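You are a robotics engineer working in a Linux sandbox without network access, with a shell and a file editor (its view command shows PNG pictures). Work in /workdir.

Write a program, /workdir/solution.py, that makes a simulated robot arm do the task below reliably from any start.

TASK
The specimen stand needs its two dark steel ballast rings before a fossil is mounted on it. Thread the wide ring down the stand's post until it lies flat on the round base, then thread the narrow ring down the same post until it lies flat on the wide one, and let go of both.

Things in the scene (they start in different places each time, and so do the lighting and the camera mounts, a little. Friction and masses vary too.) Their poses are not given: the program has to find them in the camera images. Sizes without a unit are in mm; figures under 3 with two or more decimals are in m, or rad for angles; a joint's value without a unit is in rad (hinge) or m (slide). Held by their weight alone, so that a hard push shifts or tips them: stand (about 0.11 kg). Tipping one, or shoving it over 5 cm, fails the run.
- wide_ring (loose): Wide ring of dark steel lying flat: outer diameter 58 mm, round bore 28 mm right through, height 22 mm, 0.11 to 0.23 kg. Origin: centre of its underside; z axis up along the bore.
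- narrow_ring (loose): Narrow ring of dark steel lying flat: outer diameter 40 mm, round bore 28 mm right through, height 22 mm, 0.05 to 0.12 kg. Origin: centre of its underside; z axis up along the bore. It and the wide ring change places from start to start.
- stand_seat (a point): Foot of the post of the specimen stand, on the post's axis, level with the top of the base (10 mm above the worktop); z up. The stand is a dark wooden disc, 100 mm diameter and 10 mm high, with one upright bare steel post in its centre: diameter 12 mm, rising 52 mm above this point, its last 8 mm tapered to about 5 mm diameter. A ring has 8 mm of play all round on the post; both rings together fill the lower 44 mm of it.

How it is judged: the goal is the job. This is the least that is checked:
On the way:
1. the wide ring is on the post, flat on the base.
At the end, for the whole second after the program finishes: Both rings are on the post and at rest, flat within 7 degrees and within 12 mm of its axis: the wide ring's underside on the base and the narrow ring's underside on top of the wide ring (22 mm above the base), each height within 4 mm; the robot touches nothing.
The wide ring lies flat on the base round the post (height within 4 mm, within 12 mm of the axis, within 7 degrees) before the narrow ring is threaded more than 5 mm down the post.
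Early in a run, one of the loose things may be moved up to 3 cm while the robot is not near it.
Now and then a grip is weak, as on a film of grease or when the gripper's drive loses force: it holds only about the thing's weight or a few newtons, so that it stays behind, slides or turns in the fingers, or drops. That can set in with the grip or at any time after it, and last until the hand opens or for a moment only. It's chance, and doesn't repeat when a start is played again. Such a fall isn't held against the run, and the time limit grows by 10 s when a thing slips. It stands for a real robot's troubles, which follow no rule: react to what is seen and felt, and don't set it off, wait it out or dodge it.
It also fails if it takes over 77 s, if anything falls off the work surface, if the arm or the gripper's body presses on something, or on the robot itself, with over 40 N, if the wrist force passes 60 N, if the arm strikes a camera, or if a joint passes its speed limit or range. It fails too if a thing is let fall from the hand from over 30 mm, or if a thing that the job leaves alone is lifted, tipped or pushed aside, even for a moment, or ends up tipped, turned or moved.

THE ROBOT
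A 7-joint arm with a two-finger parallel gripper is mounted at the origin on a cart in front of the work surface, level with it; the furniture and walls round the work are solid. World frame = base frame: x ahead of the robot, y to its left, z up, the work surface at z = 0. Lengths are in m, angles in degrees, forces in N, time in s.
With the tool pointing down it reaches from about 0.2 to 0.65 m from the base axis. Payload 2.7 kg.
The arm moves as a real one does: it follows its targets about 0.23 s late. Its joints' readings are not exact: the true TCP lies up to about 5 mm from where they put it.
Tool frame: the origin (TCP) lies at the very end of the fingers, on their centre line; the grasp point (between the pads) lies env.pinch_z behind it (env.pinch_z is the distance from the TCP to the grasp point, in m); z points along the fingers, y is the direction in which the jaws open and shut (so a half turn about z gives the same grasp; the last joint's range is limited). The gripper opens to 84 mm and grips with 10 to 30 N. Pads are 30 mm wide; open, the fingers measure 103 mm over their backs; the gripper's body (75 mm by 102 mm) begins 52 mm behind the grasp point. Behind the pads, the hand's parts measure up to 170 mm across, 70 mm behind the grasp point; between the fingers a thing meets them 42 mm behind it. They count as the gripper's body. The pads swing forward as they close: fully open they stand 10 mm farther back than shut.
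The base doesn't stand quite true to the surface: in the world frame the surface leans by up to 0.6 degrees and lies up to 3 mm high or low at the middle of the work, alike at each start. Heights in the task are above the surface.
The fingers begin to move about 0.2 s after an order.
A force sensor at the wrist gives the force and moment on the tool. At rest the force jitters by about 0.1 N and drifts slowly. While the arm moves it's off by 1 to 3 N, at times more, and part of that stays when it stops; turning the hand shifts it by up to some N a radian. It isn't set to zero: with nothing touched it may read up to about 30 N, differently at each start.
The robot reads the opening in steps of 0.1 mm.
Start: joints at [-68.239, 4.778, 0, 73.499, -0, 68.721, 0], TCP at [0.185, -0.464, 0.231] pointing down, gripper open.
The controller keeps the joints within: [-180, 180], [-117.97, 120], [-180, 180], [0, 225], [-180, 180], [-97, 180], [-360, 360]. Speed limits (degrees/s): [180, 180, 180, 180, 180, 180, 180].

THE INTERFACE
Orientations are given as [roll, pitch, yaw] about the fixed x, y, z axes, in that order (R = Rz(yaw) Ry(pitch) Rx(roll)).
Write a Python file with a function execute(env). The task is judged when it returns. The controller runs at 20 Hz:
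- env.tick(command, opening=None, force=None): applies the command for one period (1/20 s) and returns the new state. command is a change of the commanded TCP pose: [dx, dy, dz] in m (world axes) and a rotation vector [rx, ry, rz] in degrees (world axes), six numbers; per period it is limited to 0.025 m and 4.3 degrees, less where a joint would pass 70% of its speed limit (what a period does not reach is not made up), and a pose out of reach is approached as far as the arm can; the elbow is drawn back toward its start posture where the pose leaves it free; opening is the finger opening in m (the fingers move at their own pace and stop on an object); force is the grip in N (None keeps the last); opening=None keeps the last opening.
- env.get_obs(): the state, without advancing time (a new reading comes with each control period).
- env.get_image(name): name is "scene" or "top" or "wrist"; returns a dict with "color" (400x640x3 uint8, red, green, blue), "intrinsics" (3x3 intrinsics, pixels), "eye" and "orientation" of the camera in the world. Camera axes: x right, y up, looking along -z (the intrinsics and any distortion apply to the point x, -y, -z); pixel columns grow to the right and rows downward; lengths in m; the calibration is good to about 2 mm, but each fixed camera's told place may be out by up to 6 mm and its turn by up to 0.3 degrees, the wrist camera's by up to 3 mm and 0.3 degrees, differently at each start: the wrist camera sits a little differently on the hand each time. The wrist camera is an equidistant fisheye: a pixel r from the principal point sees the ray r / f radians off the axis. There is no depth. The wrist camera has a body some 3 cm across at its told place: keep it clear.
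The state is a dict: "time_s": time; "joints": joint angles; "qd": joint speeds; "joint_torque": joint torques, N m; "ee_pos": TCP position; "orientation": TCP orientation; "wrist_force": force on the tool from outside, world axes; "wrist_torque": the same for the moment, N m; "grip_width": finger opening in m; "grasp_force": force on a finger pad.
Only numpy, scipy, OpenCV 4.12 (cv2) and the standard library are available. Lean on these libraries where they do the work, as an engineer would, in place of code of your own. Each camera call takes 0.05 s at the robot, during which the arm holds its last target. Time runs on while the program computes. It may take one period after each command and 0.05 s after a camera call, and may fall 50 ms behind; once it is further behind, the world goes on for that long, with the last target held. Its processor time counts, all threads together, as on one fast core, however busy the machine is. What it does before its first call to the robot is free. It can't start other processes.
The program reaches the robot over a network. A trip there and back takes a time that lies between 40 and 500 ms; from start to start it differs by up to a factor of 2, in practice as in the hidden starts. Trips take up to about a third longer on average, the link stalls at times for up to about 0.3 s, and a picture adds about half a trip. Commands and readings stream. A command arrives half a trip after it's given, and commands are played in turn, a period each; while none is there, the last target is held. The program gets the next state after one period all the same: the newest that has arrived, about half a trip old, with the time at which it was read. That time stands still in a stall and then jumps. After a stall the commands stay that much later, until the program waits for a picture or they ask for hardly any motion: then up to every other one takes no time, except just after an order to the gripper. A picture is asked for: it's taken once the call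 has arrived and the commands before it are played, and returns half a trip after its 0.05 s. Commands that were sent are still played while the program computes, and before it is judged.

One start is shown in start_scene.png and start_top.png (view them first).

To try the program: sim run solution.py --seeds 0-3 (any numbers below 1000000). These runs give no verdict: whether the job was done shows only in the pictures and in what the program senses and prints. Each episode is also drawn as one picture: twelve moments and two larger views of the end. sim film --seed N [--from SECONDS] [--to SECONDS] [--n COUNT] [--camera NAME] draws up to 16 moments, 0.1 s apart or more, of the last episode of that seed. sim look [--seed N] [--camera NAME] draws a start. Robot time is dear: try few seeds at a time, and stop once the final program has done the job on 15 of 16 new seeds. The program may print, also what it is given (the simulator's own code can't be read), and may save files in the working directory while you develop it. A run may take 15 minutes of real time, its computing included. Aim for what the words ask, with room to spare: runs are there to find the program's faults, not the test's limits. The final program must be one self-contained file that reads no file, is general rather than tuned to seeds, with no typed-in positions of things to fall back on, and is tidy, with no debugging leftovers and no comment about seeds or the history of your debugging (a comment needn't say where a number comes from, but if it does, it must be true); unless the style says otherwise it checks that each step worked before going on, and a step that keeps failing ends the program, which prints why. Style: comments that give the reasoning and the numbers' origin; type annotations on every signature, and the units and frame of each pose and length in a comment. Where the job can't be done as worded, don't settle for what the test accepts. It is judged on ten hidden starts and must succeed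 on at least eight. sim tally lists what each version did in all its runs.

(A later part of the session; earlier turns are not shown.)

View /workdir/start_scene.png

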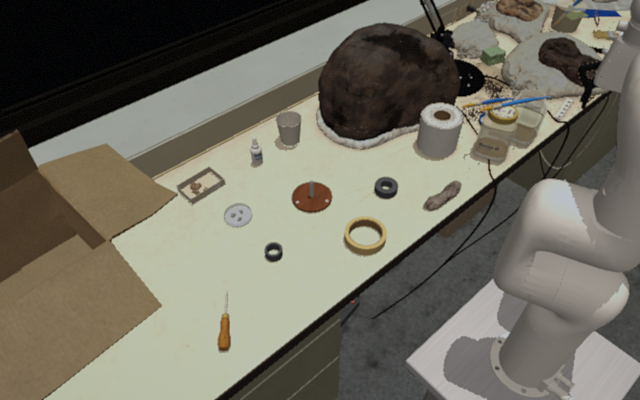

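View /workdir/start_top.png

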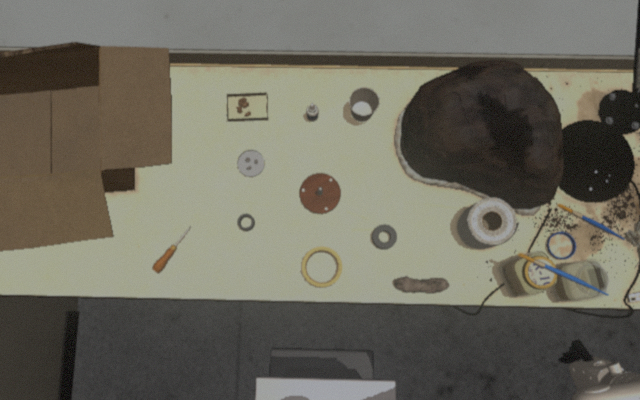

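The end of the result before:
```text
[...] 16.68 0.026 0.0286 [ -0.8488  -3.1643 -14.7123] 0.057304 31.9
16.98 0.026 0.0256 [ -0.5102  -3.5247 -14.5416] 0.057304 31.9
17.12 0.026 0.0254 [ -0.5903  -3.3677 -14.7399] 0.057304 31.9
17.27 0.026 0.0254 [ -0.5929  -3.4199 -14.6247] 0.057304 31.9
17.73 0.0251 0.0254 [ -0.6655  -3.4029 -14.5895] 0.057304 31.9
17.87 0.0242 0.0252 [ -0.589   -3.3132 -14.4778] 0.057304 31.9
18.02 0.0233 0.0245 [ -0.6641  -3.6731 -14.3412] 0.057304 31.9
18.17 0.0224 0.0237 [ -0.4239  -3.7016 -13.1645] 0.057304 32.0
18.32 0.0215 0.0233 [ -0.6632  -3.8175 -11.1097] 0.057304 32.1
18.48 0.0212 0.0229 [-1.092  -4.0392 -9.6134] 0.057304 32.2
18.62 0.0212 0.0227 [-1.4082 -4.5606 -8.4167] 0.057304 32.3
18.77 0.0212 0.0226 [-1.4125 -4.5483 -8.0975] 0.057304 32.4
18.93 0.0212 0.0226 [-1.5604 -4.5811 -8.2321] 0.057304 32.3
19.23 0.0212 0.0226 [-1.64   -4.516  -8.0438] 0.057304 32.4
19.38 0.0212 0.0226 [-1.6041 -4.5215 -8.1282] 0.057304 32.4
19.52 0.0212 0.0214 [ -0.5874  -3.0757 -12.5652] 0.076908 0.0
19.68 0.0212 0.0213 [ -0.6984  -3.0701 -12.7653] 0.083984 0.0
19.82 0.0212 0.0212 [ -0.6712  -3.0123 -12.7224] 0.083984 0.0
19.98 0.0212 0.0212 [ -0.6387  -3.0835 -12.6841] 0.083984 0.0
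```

```bash
cd /workdir; cat > vis.py <<'E'
from __future__ import annotations

from dataclasses import dataclass
from functools import cached_property
from typing import Any, Callable, Optional

import cv2
import numpy as np
from scipy.optimize import least_squares
from scipy.spatial.transform import Rotation

Array = np.ndarray
UP = np.array([0.0, 0.0, 1.0])

# ---- The things (m, from the task) -------------------------------------------------------------
RING_HEIGHT = 0.022
BORE_RADIUS = 0.014
BASE_RADIUS, BASE_HEIGHT = 0.050, 0.010
POST_RADIUS, POST_HEIGHT, POST_TAPER = 0.006, 0.052, 0.008


@dataclass(frozen=True)
class Shape:
    """A round thing. Radii and heights in m; its pose is that of the middle of its main cylinder."""
    name: str
    radius: float
    height: float
    bore: float  # radius of the hole, 0 for the stand, which has a post there


WIDE = Shape("wide ring", 0.029, RING_HEIGHT, BORE_RADIUS)
NARROW = Shape("narrow ring", 0.020, RING_HEIGHT, BORE_RADIUS)
STAND = Shape("stand", BASE_RADIUS, BASE_HEIGHT, 0.0)


@dataclass
class Pose:
    """Where a shape was seen."""
    centre: Array  # m, world frame
    axis: Array  # unit vector, world frame, the end that points upward
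    match: float  # share of the model's edges found in the picture, 0 to 1

    @property
    def tilt(self) -> float:
        """Angle between the axis and the vertical, degrees."""
        return float(np.degrees(np.arccos(min(1.0, self.axis[2]))))


def unit(v: Array) -> Array:
    """Vectors along the last axis, scaled to length 1."""
    return v / np.maximum(np.linalg.norm(v, axis=-1, keepdims=True), 1e-12)


def grid(xs: Array, ys: Array, zs: Array) -> Array:
    """All combinations of the coordinates, as an (n, 3) array in their own unit and frame."""
    return np.stack(np.meshgrid(xs, ys, zs, indexing="ij"), -1).reshape(-1, 3)


def span(reach: float, step: float) -> Array:
    """Evenly spaced values from -reach to reach that include 0."""
    n = round(reach / step)
    return np.arange(-n, n + 1) * step


# ---- Pictures ----------------------------------------------------------------------------------
class Picture:
    """One camera picture with its calibration."""
    EDGE_BINS = 8  # edge directions told apart

    def __init__(self, shot: dict[str, Any], fisheye: bool) -> None:
        self.color = shot["color"]
        self.eye = np.asarray(shot["eye"])  # m, world frame
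        self.focal = shot["intrinsics"][0][0]  # pixels
        self.principal = np.asarray(shot["intrinsics"])[:2, 2]  # pixels
        # Columns: the picture's right, down and viewing directions in the world frame.
        self.axes = Rotation.from_euler("xyz", shot["orientation"], degrees=True).as_matrix() * [1, -1, -1]
        self.fisheye = fisheye

    def project(self, points: Array) -> Array:
        """Pixels (column, row) of points given in m in the world frame."""
        p = (points - self.eye) @ self.axes
        if self.fisheye:
            off_axis = np.hypot(p[..., 0], p[..., 1]) + 1e-9
            scale = np.arctan2(off_axis, p[..., 2]) / off_axis
        else:
            scale = 1 / p[..., 2]
        return p[..., :2] * (self.focal * scale)[..., None] + self.principal

    def contains(self, pixels: Array) -> Array:
        """Which of the pixels lie inside the picture."""
        return ((pixels >= 0) & (pixels <= np.array(self.color.shape[1::-1]) - 1)).all(-1)

    @cached_property
    def log_color(self) -> Array:
        """Logarithm of the colour, so that a step is the same in light and shade.

        The offset keeps the noise of nearly black pixels from looking like edges."""
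        return np.log(cv2.GaussianBlur(self.color.astype(np.float32), (0, 0), 0.8) + 15)

    @cached_property
    def edge_distance(self) -> Array:
        """For each edge direction, every pixel's distance (pixels) from an edge of about that direction."""
        gx, gy = (cv2.Sobel(self.log_color, cv2.CV_32F, *order, scale=1000 / 8) for order in ((1, 0), (0, 1)))
        # Thresholds in thousandths per pixel: low enough for the crease between a ring's face and side.
        rows, cols = np.nonzero(cv2.Canny(gx.astype(np.int16), gy.astype(np.int16), 18, 32, L2gradient=True))
        gx, gy = gx[rows, cols], gy[rows, cols]
        strongest = np.arange(len(rows)), np.hypot(gx, gy).argmax(1)
        direction = np.arctan2(gy[strongest], gx[strongest]) * self.EDGE_BINS / np.pi
        blank = np.ones((self.EDGE_BINS, *self.color.shape[:2]), np.uint8)
        for nearest in (np.floor, np.ceil):
            blank[nearest(direction).astype(int) % self.EDGE_BINS, rows, cols] = 0
        return np.stack([cv2.distanceTransform(b, cv2.DIST_L2, 3) for b in blank])


def sample(image: Array, pixels: Array) -> Array:
    """Values of an image at an (n, m, 2) array of pixels, interpolated."""
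    return cv2.remap(image, pixels.astype(np.float32), None, cv2.INTER_LINEAR, borderMode=cv2.BORDER_REPLICATE)


# ---- Fitting a shape's edges to a wrist picture ------------------------------------------------
def model_edges(shape: Shape, centres: Array, axes: Array, pic: Picture, n: int) -> tuple[Array, Array, Array]:
    """Edge points of a shape at many poses (centres in m and unit axes, world frame), n to a rim.

    Returns their pixels, their unit normals in the picture and whether the camera can see them,
    each indexed [pose, point]."""
    # A frame for each pose, in which the eye lies at (out, 0, above) with neither negative.
    to_eye = pic.eye - centres
    above = (to_eye * axes).sum(1, keepdims=True)
    ez, above = axes * np.where(above < 0, -1, 1), np.abs(above)
    ex = unit(to_eye - above * ez)
    out = (to_eye * ex).sum(1, keepdims=True)
    frames = np.stack([ex, np.cross(ez, ex), ez], 1)
    angle = np.linspace(0, 2 * np.pi, n, endpoint=False)
    cos, sin, half = np.cos(angle), np.sin(angle), shape.height / 2
    parts = []

    def add(seen: Array, *point_and_tangent: Any) -> None:
        parts.append(np.stack(np.broadcast_arrays(*point_and_tangent, seen), -1))

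    def rim(radius: float, z: float, seen: Array) -> None:
        add(seen, radius * cos, radius * sin, z, -sin, cos, 0)

    def flanks(radius: float, low: float, high: float, count: int) -> None:
        x = radius ** 2 / np.maximum(out, radius)
        for side in (-1, 1):
            add(out > 1.3 * radius, x, side * np.sqrt(np.maximum(radius ** 2 - x ** 2, 0)),
                np.linspace(low, high, count + 2)[1:-1], 0, 0, 1)

    facing = out * cos > shape.radius
    rim(shape.radius, half, facing | (above > half))
    rim(shape.radius, -half, facing)
    flanks(shape.radius, -half, half, max(1, round(n * shape.height / (2 * np.pi * shape.radius))))
    if shape.bore:
        rim(shape.bore, half, above > half)
        # The far end of the bore shows where the sight line from it leaves through the near end.
        k = shape.height / (above + half)
        rim(shape.bore, -half, np.hypot(shape.bore * cos * (1 - k) + out * k, shape.bore * sin * (1 - k)) < shape.bore)
    else:
        flanks(POST_RADIUS, half, half + POST_HEIGHT - POST_TAPER, n // 8)
    local = np.concatenate(parts, 1)
    points = centres[:, None] + local[..., :3] @ frames
    pixels = pic.project(points)
    along = unit(pic.project(points + 1e-4 * local[..., 3:6] @ frames) - pixels)
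    return pixels, along[..., ::-1] * [1, -1], local[..., 6] > 0


def edge_match(shape: Shape, centres: Array, axes: Array, pic: Picture, n: int, slack: float) -> Array:
    """For each pose (m, world frame), the share of its edges that lie within about `slack` pixels of a like edge."""
    pixels, normals, seen = model_edges(shape, centres, axes, pic, n)
    inside = pic.contains(pixels)
    col, row = np.moveaxis(np.rint(pixels * inside[..., None]).astype(int), -1, 0)
    direction = np.rint(np.arctan2(normals[..., 1], normals[..., 0]) * pic.EDGE_BINS / np.pi).astype(int)
    distance = pic.edge_distance[direction % pic.EDGE_BINS, row, col]
    return (np.exp(-0.5 * (distance / slack) ** 2) * (seen & inside)).sum(1) / seen.sum(1)


def refine(shape: Shape, centre: Array, axis: Array, pic: Picture) -> Pose:
    """Pull a rough pose (m, world frame) onto the picture's edges."""
    n = 64
    across = np.linalg.svd(axis[None])[2][1:]  # two directions in which the axis can lean
    # The stand is known to be upright, so its lean is held; a ring's is only kept from wandering.
    stiffness = np.array([0.02, 0.02, 0.02, 0.3, 0.3] if shape.bore else [0.02, 0.02, 0.02, 30, 30])

    def pose(x: Array) -> tuple[Array, Array]:  # x: shift in mm, lean in degrees
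        return centre + x[:3] / 1000, unit(axis + np.radians(x[3:]) @ across)

    def edges(x: Array) -> list[Array]:
        c, a = pose(x)
        return [part[0] for part in model_edges(shape, c[None], a[None], pic, n)]

    x = np.zeros(5)
    for reach in (6.0, 4.0, 2.5, 2.0):  # pixels searched on either side of the model's edge
        pixels, normals, seen = edges(x)
        offsets = span(reach, 0.25)
        before, after = (sample(pic.log_color, pixels[:, None] + (offsets + d)[:, None] * normals[:, None])
                         for d in (-0.75, 0.75))
        step = np.linalg.norm(after - before, axis=-1)
        peak = np.zeros_like(step)
        peak[:, 1:-1] = step[:, 1:-1] * ((step[:, 1:-1] >= step[:, :-2]) & (step[:, 1:-1] > step[:, 2:]))
        # Among strong steps the nearest wins: a shadow's edge can be stronger than the ring's own.
        best = (np.minimum(peak, 0.2) * np.exp(-(offsets / reach) ** 2)).argmax(1)
        used = seen & pic.contains(pixels) & (peak[np.arange(len(best)), best] > 0.05)
        found = pixels + offsets[best, None] * normals
        # The model is close to linear over a few pixels, so it is differentiated once per pass.
        slopes = np.stack([((edges(x + 0.01 * d)[0] - pixels) * normals).sum(1) / 0.01 for d in np.eye(5)], 1)
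        matrix = np.vstack([slopes[used], np.diag(stiffness)])
        wanted = np.r_[((found - pixels) * normals).sum(1)[used], -stiffness * x]
        x = x + least_squares(lambda d: matrix @ d - wanted, np.zeros(5), lambda d: matrix,
                              loss="cauchy", f_scale=reach / 4, ftol=1e-3).x
    c, a = pose(x)
    return Pose(c, a * np.copysign(1, a[2]), float(edge_match(shape, c[None], a[None], pic, n, 1.3)[0]))


def best_fit(shape: Shape, centres: Array, axes: Array, pic: Picture, tries: int = 3) -> Pose:
    """The best pose near any of the candidates (centres in m and unit axes, world frame)."""
    axes = np.broadcast_to(axes, centres.shape)
    score = np.concatenate([edge_match(shape, centres[i:i + 500], axes[i:i + 500], pic, 20, 3.0)
                            for i in range(0, len(centres), 500)])
    fits = []
    for _ in range(tries):
        i = score.argmax()
        fits.append(refine(shape, centres[i], axes[i], pic))
        alike = (np.linalg.norm(centres - centres[i], axis=1) < 0.005) & (np.abs(axes @ axes[i]) > 0.96)
        score[alike] = -1
    return max(fits, key=lambda fit: fit.match)
E
cat > t1.py <<'E'
from vis import *
import pickle,time
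np.set_printoptions(precision=1,suppress=True,linewidth=200)
D=pickle.load(open('d/q34.pkl','rb'))
def draw(img,pic,sh,p):
    px,n,s=model_edges(sh,p.centre[None],p.axis[None],pic,48)
    for q in px[0][s[0]]: cv2.circle(img,tuple(int(v) for v in np.rint(q*2+.5)),1,(0,255,0),-1)
out=[]
for k,jobs in [('P10','S'),('W10','W'),('W05','W'),('W01','W'),('Wg','w'),('Wl','w'),('Wp','wS'),('Wd','w'),('Wu','SW'),('N10','N'),('N05','N'),('N01','N'),('Nl','n'),('Np','nS'),('Nu','SL')]:
    pic=Picture(D[k],True);o=D[k]['obs'];img=cv2.resize(pic.color[...,::-1],None,fx=2,fy=2)
    Rt=Rotation.from_euler('xyz',o['orientation'],degrees=True)
    for j in jobs:
        t=time.process_time()
        sh=dict(S=STAND,W=WIDE,N=NARROW,L=NARROW)[j.upper()]
        if j=='L':
            c=grid(span(.06,.004),span(.06,.004),[0])+[*o['ee_pos'][:2]+[0,-.05],0.02]
            A=np.array([[np.cos(a),np.sin(a),0] for a in np.radians(np.arange(0,180,15))])
            p=best_fit(sh,np.repeat(c,len(A),0),np.tile(A,(len(c),1)),pic)
        elif j.isupper(): p=best_fit(sh,grid(span(.045,.003),span(.045,.003),[sh.height/2])+[*o['ee_pos'][:2],0],UP,pic)
        else:
            c=Rt.apply(grid(span(.018,.003),[0],span(.018,.003)))+o['ee_pos']
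            a=np.radians(np.arange(-90,90,10));A=Rt.apply(np.c_[np.sin(a),0*a,np.cos(a)])
            p=best_fit(sh,np.repeat(c,len(A),0),np.tile(A,(len(c),1)),pic)
        print(k,j,p.centre*1000,'tool',Rt.inv().apply(p.centre-o['ee_pos'])*1000,'tilt %.1f match %.2f  t %.3f'%(p.tilt,p.match,time.process_time()-t))
        draw(img,pic,sh,p)
    out.append(img[60:700,400:900])
cv2.imwrite('m.png',np.vstack([np.hstack(out[i:i+5]) for i in range(0,15,5)]))
E
python3 t1.py
```

View /workdir/m.png

```text
P10 S [571.8  15.5   4.4] tool [19.5  5.9 95.6] tilt 0.0 match 0.92  t 0.065
W10 W [ 467.3 -156.3    9.6] tool [-8.3 -4.7 90.4] tilt 3.9 match 0.83  t 0.076
W05 W [ 467.2 -156.3   10.4] tool [-8.3 -4.7 39.6] tilt 4.0 match 0.83  t 0.097
W01 W [ 466.9 -156.5   11.2] tool [-8.5 -5.1 -3.2] tilt 4.1 match 0.74  t 0.098
Wg w [ 472.4 -155.5   12.4] tool [-7.4  0.  -3.9] tilt 4.0 match 0.70  t 0.128
Wl w [ 471.6 -155.7   92.8] tool [-7.8 -0.  -3.3] tilt 2.8 match 0.75  t 0.126
Wp w [565.5 -11.5  88.1] tool [-7.4 -0.1 -3.7] tilt 3.0 match 0.77  t 0.123
Wp S [571.8  15.7   4.9] tool [19.7  6.4 79.5] tilt 0.0 match 0.81  t 0.053
Wd w [565.4  -6.7  32.1] tool [-2.7 -0.1 -6.7] tilt 24.5 match 0.57  t 0.116
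Wu S [571.2  30.3   4.7] tool [34.3  5.1 95.3] tilt 0.0 match 0.84  t 0.079
Wu W [563.1 -31.6  15.3] tool [-27.5  -2.9  84.7] tilt 12.6 match 0.85  t 0.063
N10 N [502.1 234.1  10.2] tool [-7.9 -3.9 89.8] tilt 3.5 match 0.87  t 0.090
N05 N [501.9 234.3  11.9] tool [-7.7 -4.  38.1] tilt 2.7 match 0.86  t 0.083
N01 N [501.8 234.1  12.3] tool [-7.8 -4.1 -4.3] tilt 3.3 match 0.79  t 0.084
Nl n [505.9 235.7  95.6] tool [-6.2  0.1 -6. ] tilt 2.3 match 0.77  t 0.123
Np n [565.7 -10.3  90.6] tool [-6.2 -0.  -5.9] tilt 2.0 match 0.74  t 0.128
Np S [571.2  30.5   5. ] tool [34.5  5.6 79.6] tilt 0.0 match 0.86  t 0.050
Nu S [571.2  30.3   4.5] tool [34.3  5.3 95.5] tilt 0.0 match 0.87  t 0.080
Nu L [ 570.6 -110.5   17.3] tool [-106.5    4.6   82.7] tilt 83.7 match 0.52  t 0.229
```

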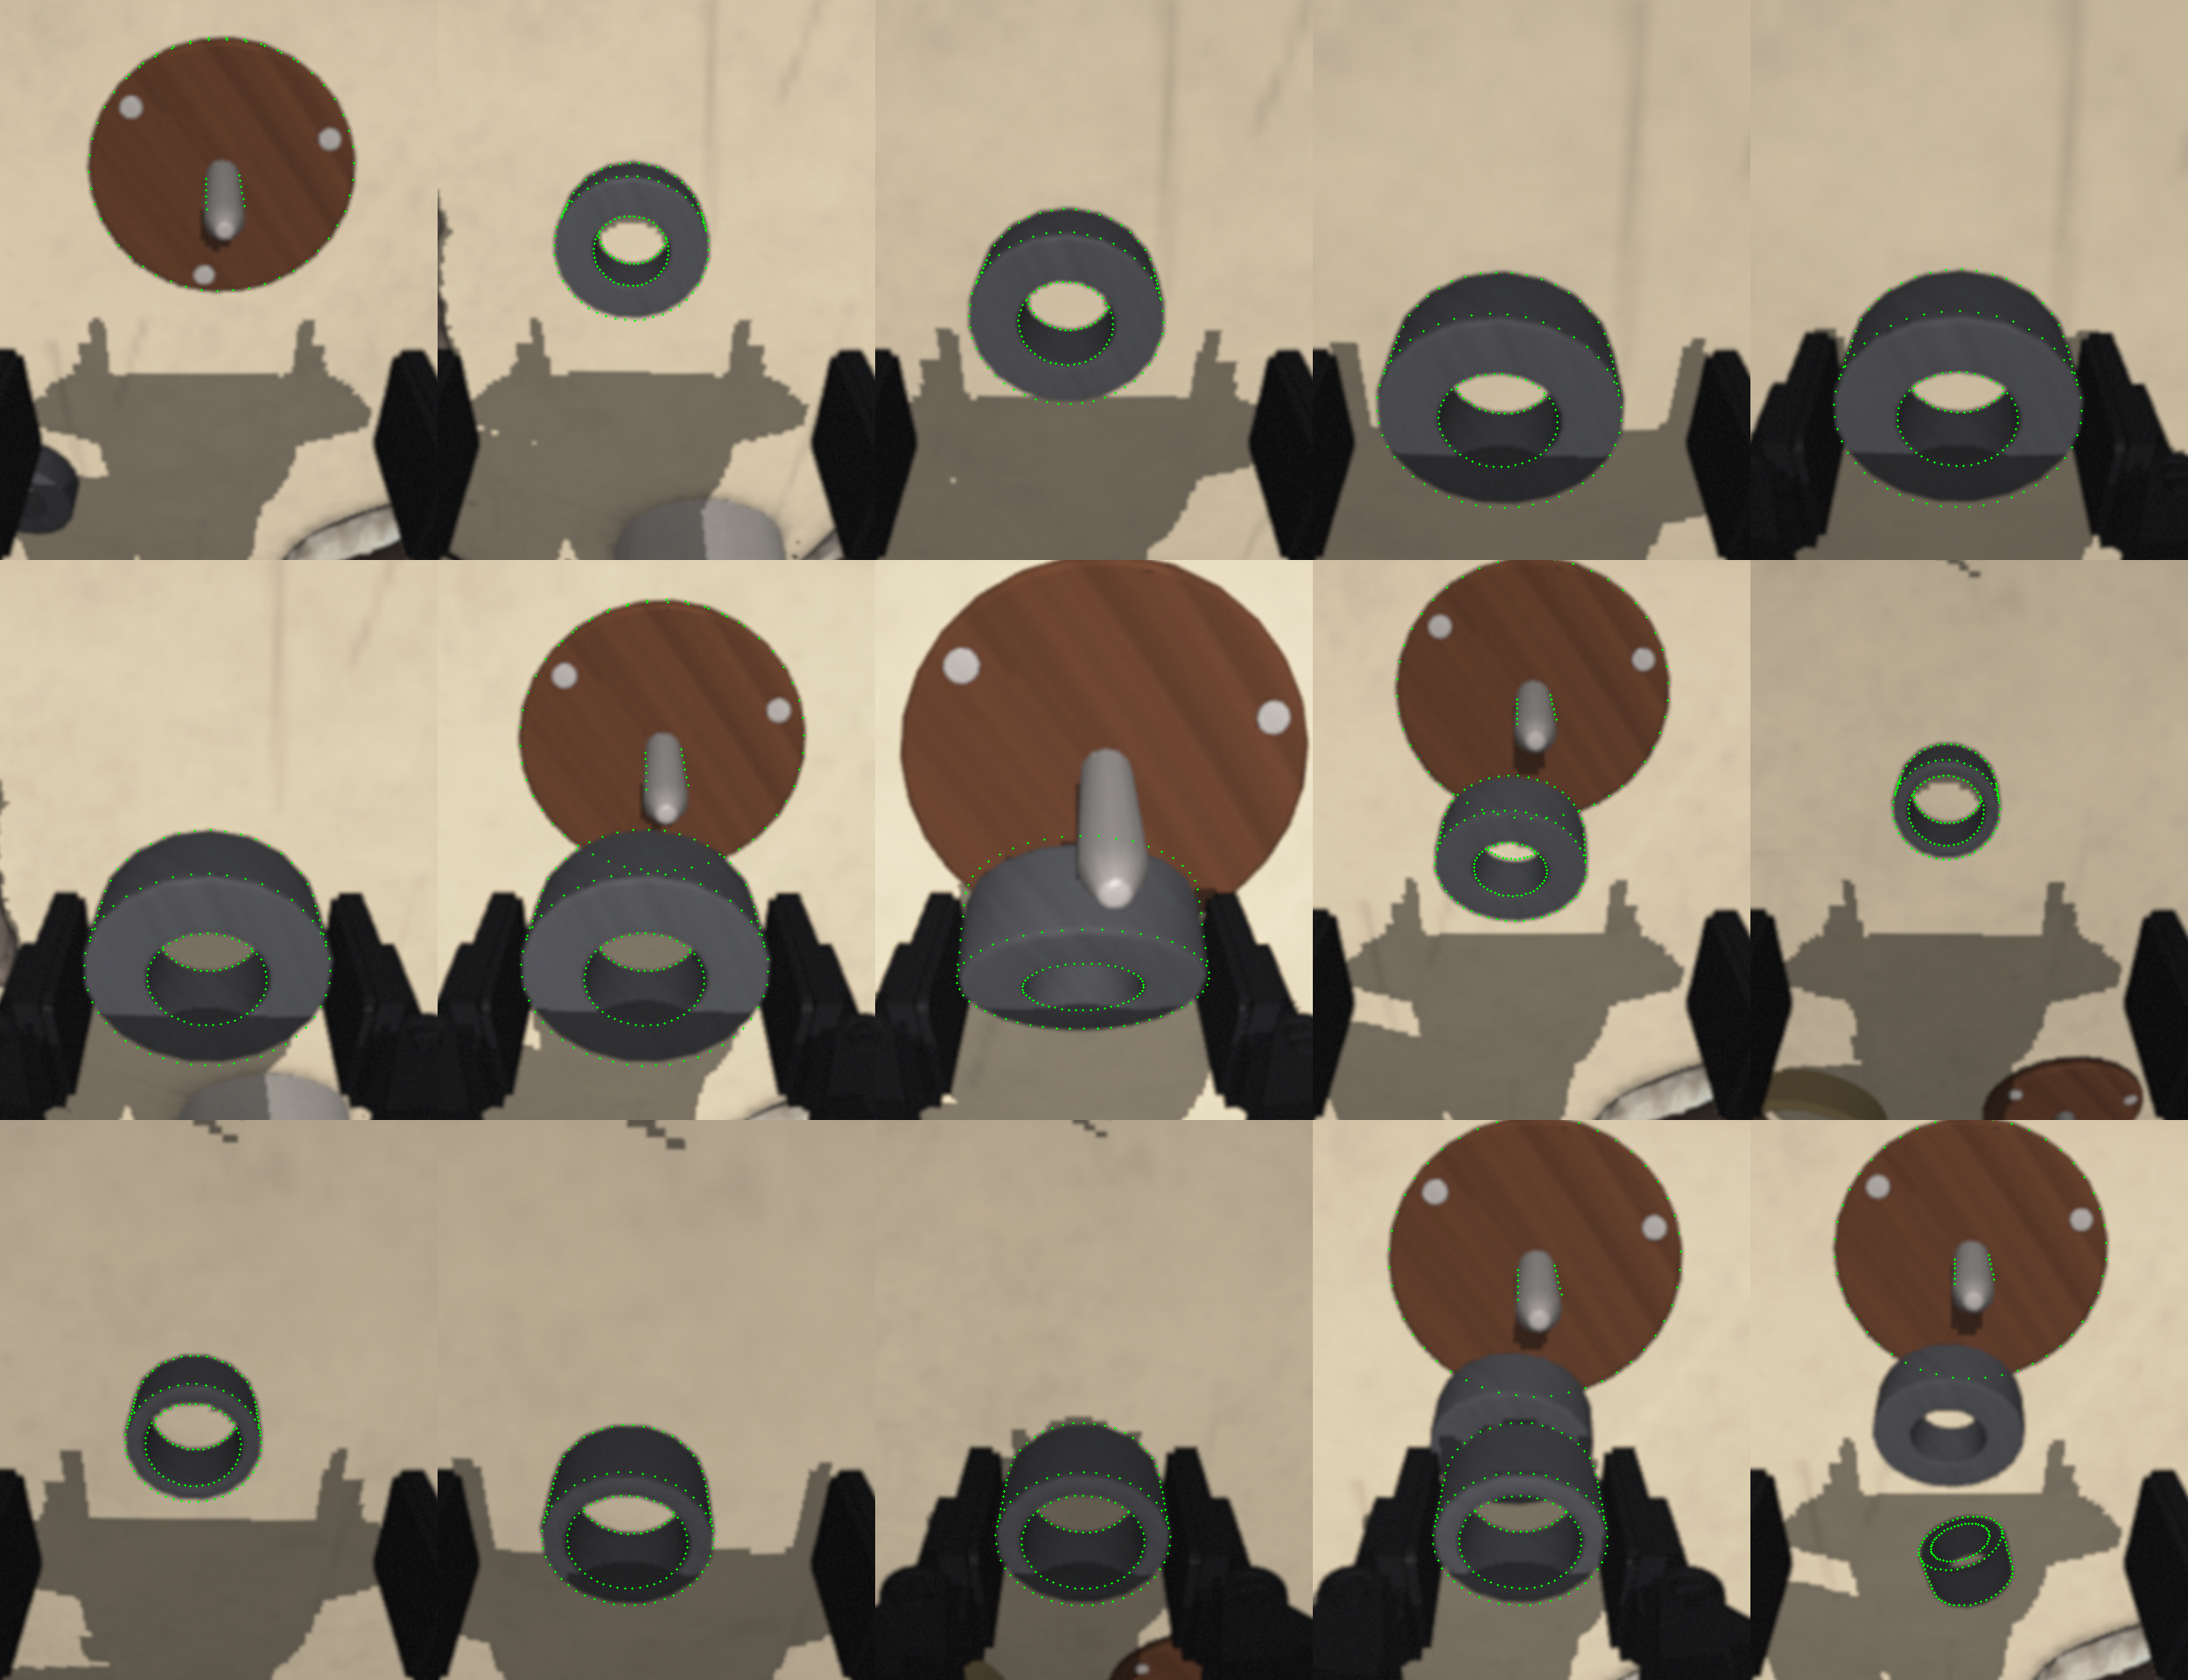

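```bash
cd /workdir; python3 - <<'E'
s=open('vis.py').read()
s=s.replace("""    rim(shape.radius, half, facing | (above > half))
    rim(shape.radius, -half, facing)
""","""    rim(shape.radius, half - CH[0]*bool(shape.bore), facing | (above > half))
    rim(shape.radius, -half + CH[0]*bool(shape.bore), facing)
""").replace("rim(shape.bore, half,","rim(shape.bore, half-CH[1],").replace("rim(shape.bore, -half,","rim(shape.bore, -half+CH[1],")
open('vis2.py','w').write(s+"\nCH=[0,0]\n")
E
cat > t2.py <<'E'
from vis2 import *
import pickle
np.set_printoptions(precision=1,suppress=True,linewidth=200)
D=pickle.load(open('d/q34.pkl','rb'))
P={k:Picture(D[k],True) for k in ('W10','W05','W01','N10','N05','N01')}
for a,b in((0,0),(.5,0),(1,0),(.5,.5),(1,.5),(1,1),(1.5,1),(1.5,1.5)):
    CH[:]=a/1e3,b/1e3;r=[]
    for k,pic in P.items():
        p=refine(*((WIDE,np.array([.467,-.156,.011])) if k[0]=='W' else (NARROW,np.array([.502,.234,.011]))),UP,pic)
        r.append([p.tilt,p.match*100,p.centre[2]*1e3])
    print(a,b,*np.array(r).T)
cv2.imwrite('m.png',cv2.resize(np.hstack([D[k]['color'][160:330,220:400,::-1] for k in('W01','N01')])*2,None,fx=4,fy=4))
E
python3 t2.py
```

```text
0 0 [4.  4.  4.1 3.5 2.7 3.2] [83.1 83.2 75.9 86.7 85.2 78.8] [ 9.8 10.5 11.5 10.1 11.8 12.3]
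0.5 0 [3.9 4.2 1.  3.4 2.5 3.3] [85.2 83.9 76.8 88.3 86.8 81.2] [ 9.4 10.5 11.8 10.3 11.9 13. ]
1 0 [3.2 4.1 3.8 3.4 2.9 3.2] [86.5 85.2 78.5 88.7 88.  82.4] [ 9.7 11.  12.3 10.2 12.2 13.5]
0.5 0.5 [3.3 2.8 1.9 2.8 1.7 2.2] [85.  85.3 79.5 88.5 87.9 83.2] [10.2 11.  12.1 10.6 12.5 13.1]
1 0.5 [3.  2.8 0.8 2.5 1.4 2.2] [86.4 86.3 81.2 89.1 87.7 82.9] [10.  11.2 12.6 11.  12.7 13.6]
1 1 [2.6 1.8 1.1 2.  1.2 1.1] [87.2 86.9 85.2 88.9 87.1 84.7] [10.6 11.7 12.7 11.1 13.2 14.1]
1.5 1 [2.3 1.5 0.5 1.7 1.  1.4] [88.2 88.5 85.4 89.9 89.1 82. ] [10.5 12.1 13.5 11.3 13.5 14.7]
1.5 1.5 [1.9 1.1 0.7 1.3 1.2 1.8] [88.3 87.8 85.8 89.9 88.2 82.3] [11.4 12.4 13.6 11.2 13.5 15.3]
```

```bash
cd /workdir; python3 - <<'E'
s=open('vis.py').read()
s=s.replace("np.sin(angle), shape.height / 2\n","np.sin(angle), shape.height / 2 - CHAMFER\n")
s=s.replace("k = shape.height / (above + half)","k = 2 * half / (above + half)")
s=s.replace("POST_TAPER = 0.006, 0.052, 0.008\n","POST_TAPER = 0.006, 0.052, 0.008\nCHAMFER = 0.001  # not in the task: the rims' bevel, as measured in close wrist pictures\n")
s+='''

# ---- The survey from the two fixed cameras -----------------------------------------------------
class Survey:
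    """What the fixed cameras show at the start: roughly where things are, and where there is room."""
    CELL = 0.002  # m, about one pixel of the top camera
    XS, YS = np.arange(0.20, 0.76, CELL), np.arange(-0.60, 0.60, CELL)  # m, world frame: the reach and a rim
    REACH = 0.68  # m from the base axis

    def __init__(self, top: Picture, scene: Picture) -> None:
        self.views = (top, scene)
        self.places = {shape: self._find(shape) for shape in (STAND, WIDE, NARROW)}  # m, world frame
        self._room = [self._room_map(pic) for pic in self.views]

    def _plan(self, pic: Picture, height: float) -> Array:
        """The picture redrawn as a plan of the level `height` (m), indexed [x, y]."""
        cells = grid(self.XS, self.YS, [height]).reshape(len(self.XS), len(self.YS), 3)
        return sample(pic.color, pic.project(cells)).astype(np.float32)

    def _find(self, shape: Shape) -> Array:
        """Centre (m, world frame) of the dark spot that looks most like the shape to both cameras."""
        n = round((shape.radius + 0.012) / self.CELL)
        offsets = np.stack(np.mgrid[-n:n + 1, -n:n + 1], -1) * self.CELL
        radius = np.linalg.norm(offsets, axis=-1)
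        scores = []
        for pic, hole in zip(self.views, (shape.bore, 0.0)):  # the slanting camera hardly sees through a bore
            template = ((radius > shape.radius + 0.001) | (radius < hole - 0.001)).astype(np.float32)
            plan = self._plan(pic, shape.height / 2).mean(-1)
            scores.append(np.pad(cv2.matchTemplate(plan, template, cv2.TM_CCOEFF_NORMED), n))
        # The two cameras' calibrations can disagree by more than a centimetre.
        score = np.maximum(scores[0], 0) * cv2.dilate(scores[1], np.ones((17, 17), np.uint8))
        score[np.hypot(*np.meshgrid(self.XS, self.YS, indexing="ij")) > self.REACH] = 0
        i, j = np.unravel_index(score.argmax(), score.shape)
        s2=score.copy(); s2[max(i-15,0):i+15,max(j-15,0):j+15]=0; a,b=np.unravel_index(s2.argmax(), score.shape)
        print(shape.name,'%.3f %.3f  %.2f (%.2f) 2nd %.2f (%.2f) at %.3f %.3f'%(self.XS[i],self.YS[j],score.max(),scores[0][i,j],s2.max(),scores[0][a,b],self.XS[a],self.YS[b]))
        return np.array([self.XS[i], self.YS[j], shape.height / 2])

    def _room_map(self, pic: Picture) -> Array:
        """Each pixel's distance (pixels) from anything that is neither bare worktop nor one of the three things."""
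        # The worktop's colour is taken round the three things, where it is mostly bare.
        around = grid(span(0.08, 0.01), span(0.08, 0.01), [0.0])
        worktop = np.median(sample(pic.log_color, pic.project(np.array([p + around for p in self.places.values()]))), (0, 1))
        difference = pic.log_color - worktop
        shade = difference.mean(-1)
        bare = ((np.abs(shade) < 0.2) & (np.abs(difference[..., 0] - difference[..., 2]) < 0.08)).astype(np.uint8)
        bare = cv2.morphologyEx(cv2.medianBlur(bare, 3), cv2.MORPH_OPEN, np.ones((5, 5), np.uint8))
        for shape, place in self.places.items():
            radius = (shape.radius + 0.02) * pic.focal / np.linalg.norm(place - pic.eye)  # with its shadow
            cv2.circle(bare, np.rint(pic.project(place)).astype(int).tolist(), round(radius), 1, -1)
        return cv2.distanceTransform(bare, cv2.DIST_L2, 3)

    def room(self, points: Array) -> Array:
        """Free distance (m) round an (n, m, 3) array of points (m, world frame).

        A point is free if either camera sees bare worktop behind it, which also tells tall things from flat ones."""
        return np.max([sample(room, pic.project(points)) * np.linalg.norm(points - pic.eye, axis=-1) / pic.focal
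                       for pic, room in zip(self.views, self._room)], axis=0)
'''
open('vis.py','w').write(s)
E
cat > t3.py <<'E'
from vis import *
import pickle,glob,time
out=[]
for f in sorted(glob.glob('d/*.pkl')):
    D=pickle.load(open(f,'rb'));t=time.process_time()
    S=Survey(Picture(D['top'],False),Picture(D['scene'],False));print(f,time.process_time()-t)
    r=[]
    for p,m in zip(S.views,S._room):
        i=p.color[...,::-1].copy();i[m==0,2]=255;r.append(i[50:330,130:600])
    out.append(np.hstack(r))
cv2.imwrite('m.png',np.vstack([np.hstack(out[i:i+2]) for i in range(0,10,2)]))
E
python3 t3.py
```

View /workdir/m.png

```text
stand 0.576 0.082  0.92 (0.96) 2nd 0.46 (0.67) at 0.382 -0.426
wide ring 0.484 -0.188  0.70 (0.90) 2nd 0.39 (0.55) at 0.466 0.220
narrow ring 0.466 0.220  0.67 (0.90) 2nd 0.32 (0.45) at 0.358 -0.150
d/p0.pkl 0.12323429400000008
stand 0.566 -0.004  0.91 (0.96) 2nd 0.35 (0.53) at 0.394 -0.450
wide ring 0.472 -0.148  0.70 (0.88) 2nd 0.44 (0.60) at 0.504 0.242
narrow ring 0.506 0.242  0.55 (0.75) 2nd 0.30 (0.46) at 0.376 -0.138
d/q34.pkl 0.12293108300000011
stand 0.616 -0.004  0.91 (0.96) 2nd 0.41 (0.56) at 0.394 -0.446
wide ring 0.518 0.264  0.71 (0.91) 2nd 0.43 (0.56) at 0.452 -0.162
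narrow ring 0.452 -0.162  0.64 (0.86) 2nd 0.34 (0.49) at 0.374 -0.130
d/s00937.pkl 0.10732667799999995
stand 0.584 0.000  0.91 (0.96) 2nd 0.47 (0.62) at 0.390 -0.452
wide ring 0.538 0.232  0.72 (0.93) 2nd 0.43 (0.56) at 0.500 -0.192
narrow ring 0.500 -0.192  0.65 (0.88) 2nd 0.33 (0.48) at 0.364 -0.176
d/s16186.pkl 0.095129354
stand 0.610 0.022  0.91 (0.96) 2nd 0.48 (0.63) at 0.384 -0.446
wide ring 0.508 -0.154  0.73 (0.94) 2nd 0.35 (0.52) at 0.494 0.208
narrow ring 0.496 0.208  0.64 (0.89) 2nd 0.33 (0.48) at 0.368 -0.146
d/s18267.pkl 0.10438814899999982
stand 0.592 0.068  0.92 (0.96) 2nd 0.51 (0.67) at 0.398 -0.446
wide ring 0.512 -0.162  0.74 (0.93) 2nd 0.35 (0.53) at 0.472 0.258
narrow ring 0.472 0.258  0.66 (0.90) 2nd 0.31 (0.46) at 0.374 -0.152
d/s31161.pkl 0.1155240070000001
stand 0.566 0.076  0.91 (0.96) 2nd 0.48 (0.64) at 0.394 -0.452
wide ring 0.528 0.206  0.73 (0.93) 2nd 0.41 (0.54) at 0.452 -0.164
narrow ring 0.452 -0.164  0.66 (0.91) 2nd 0.32 (0.47) at 0.370 -0.166
d/s31800.pkl 0.099287613
stand 0.548 -0.016  0.92 (0.96) 2nd 0.50 (0.64) at 0.396 -0.454
wide ring 0.504 -0.196  0.73 (0.94) 2nd 0.34 (0.53) at 0.450 0.208
narrow ring 0.450 0.208  0.65 (0.91) 2nd 0.32 (0.47) at 0.372 -0.174
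d/s32083.pkl 0.11375718299999993
stand 0.604 0.056  0.92 (0.95) 2nd 0.49 (0.66) at 0.394 -0.438
wide ring 0.446 0.208  0.74 (0.94) 2nd 0.41 (0.55) at 0.448 -0.118
narrow ring 0.448 -0.118  0.65 (0.89) 2nd 0.34 (0.49) at 0.364 -0.138
d/s38824.pkl 0.1001141729999997
stand 0.616 -0.012  0.91 (0.96) 2nd 0.50 (0.67) at 0.398 -0.434
wide ring 0.480 -0.120  0.72 (0.93) 2nd 0.39 (0.54) at 0.492 0.186
narrow ring 0.492 0.186  0.65 (0.91) 2nd 0.32 (0.47) at 0.374 -0.164
d/s97292.pkl 0.11576177000000021
```

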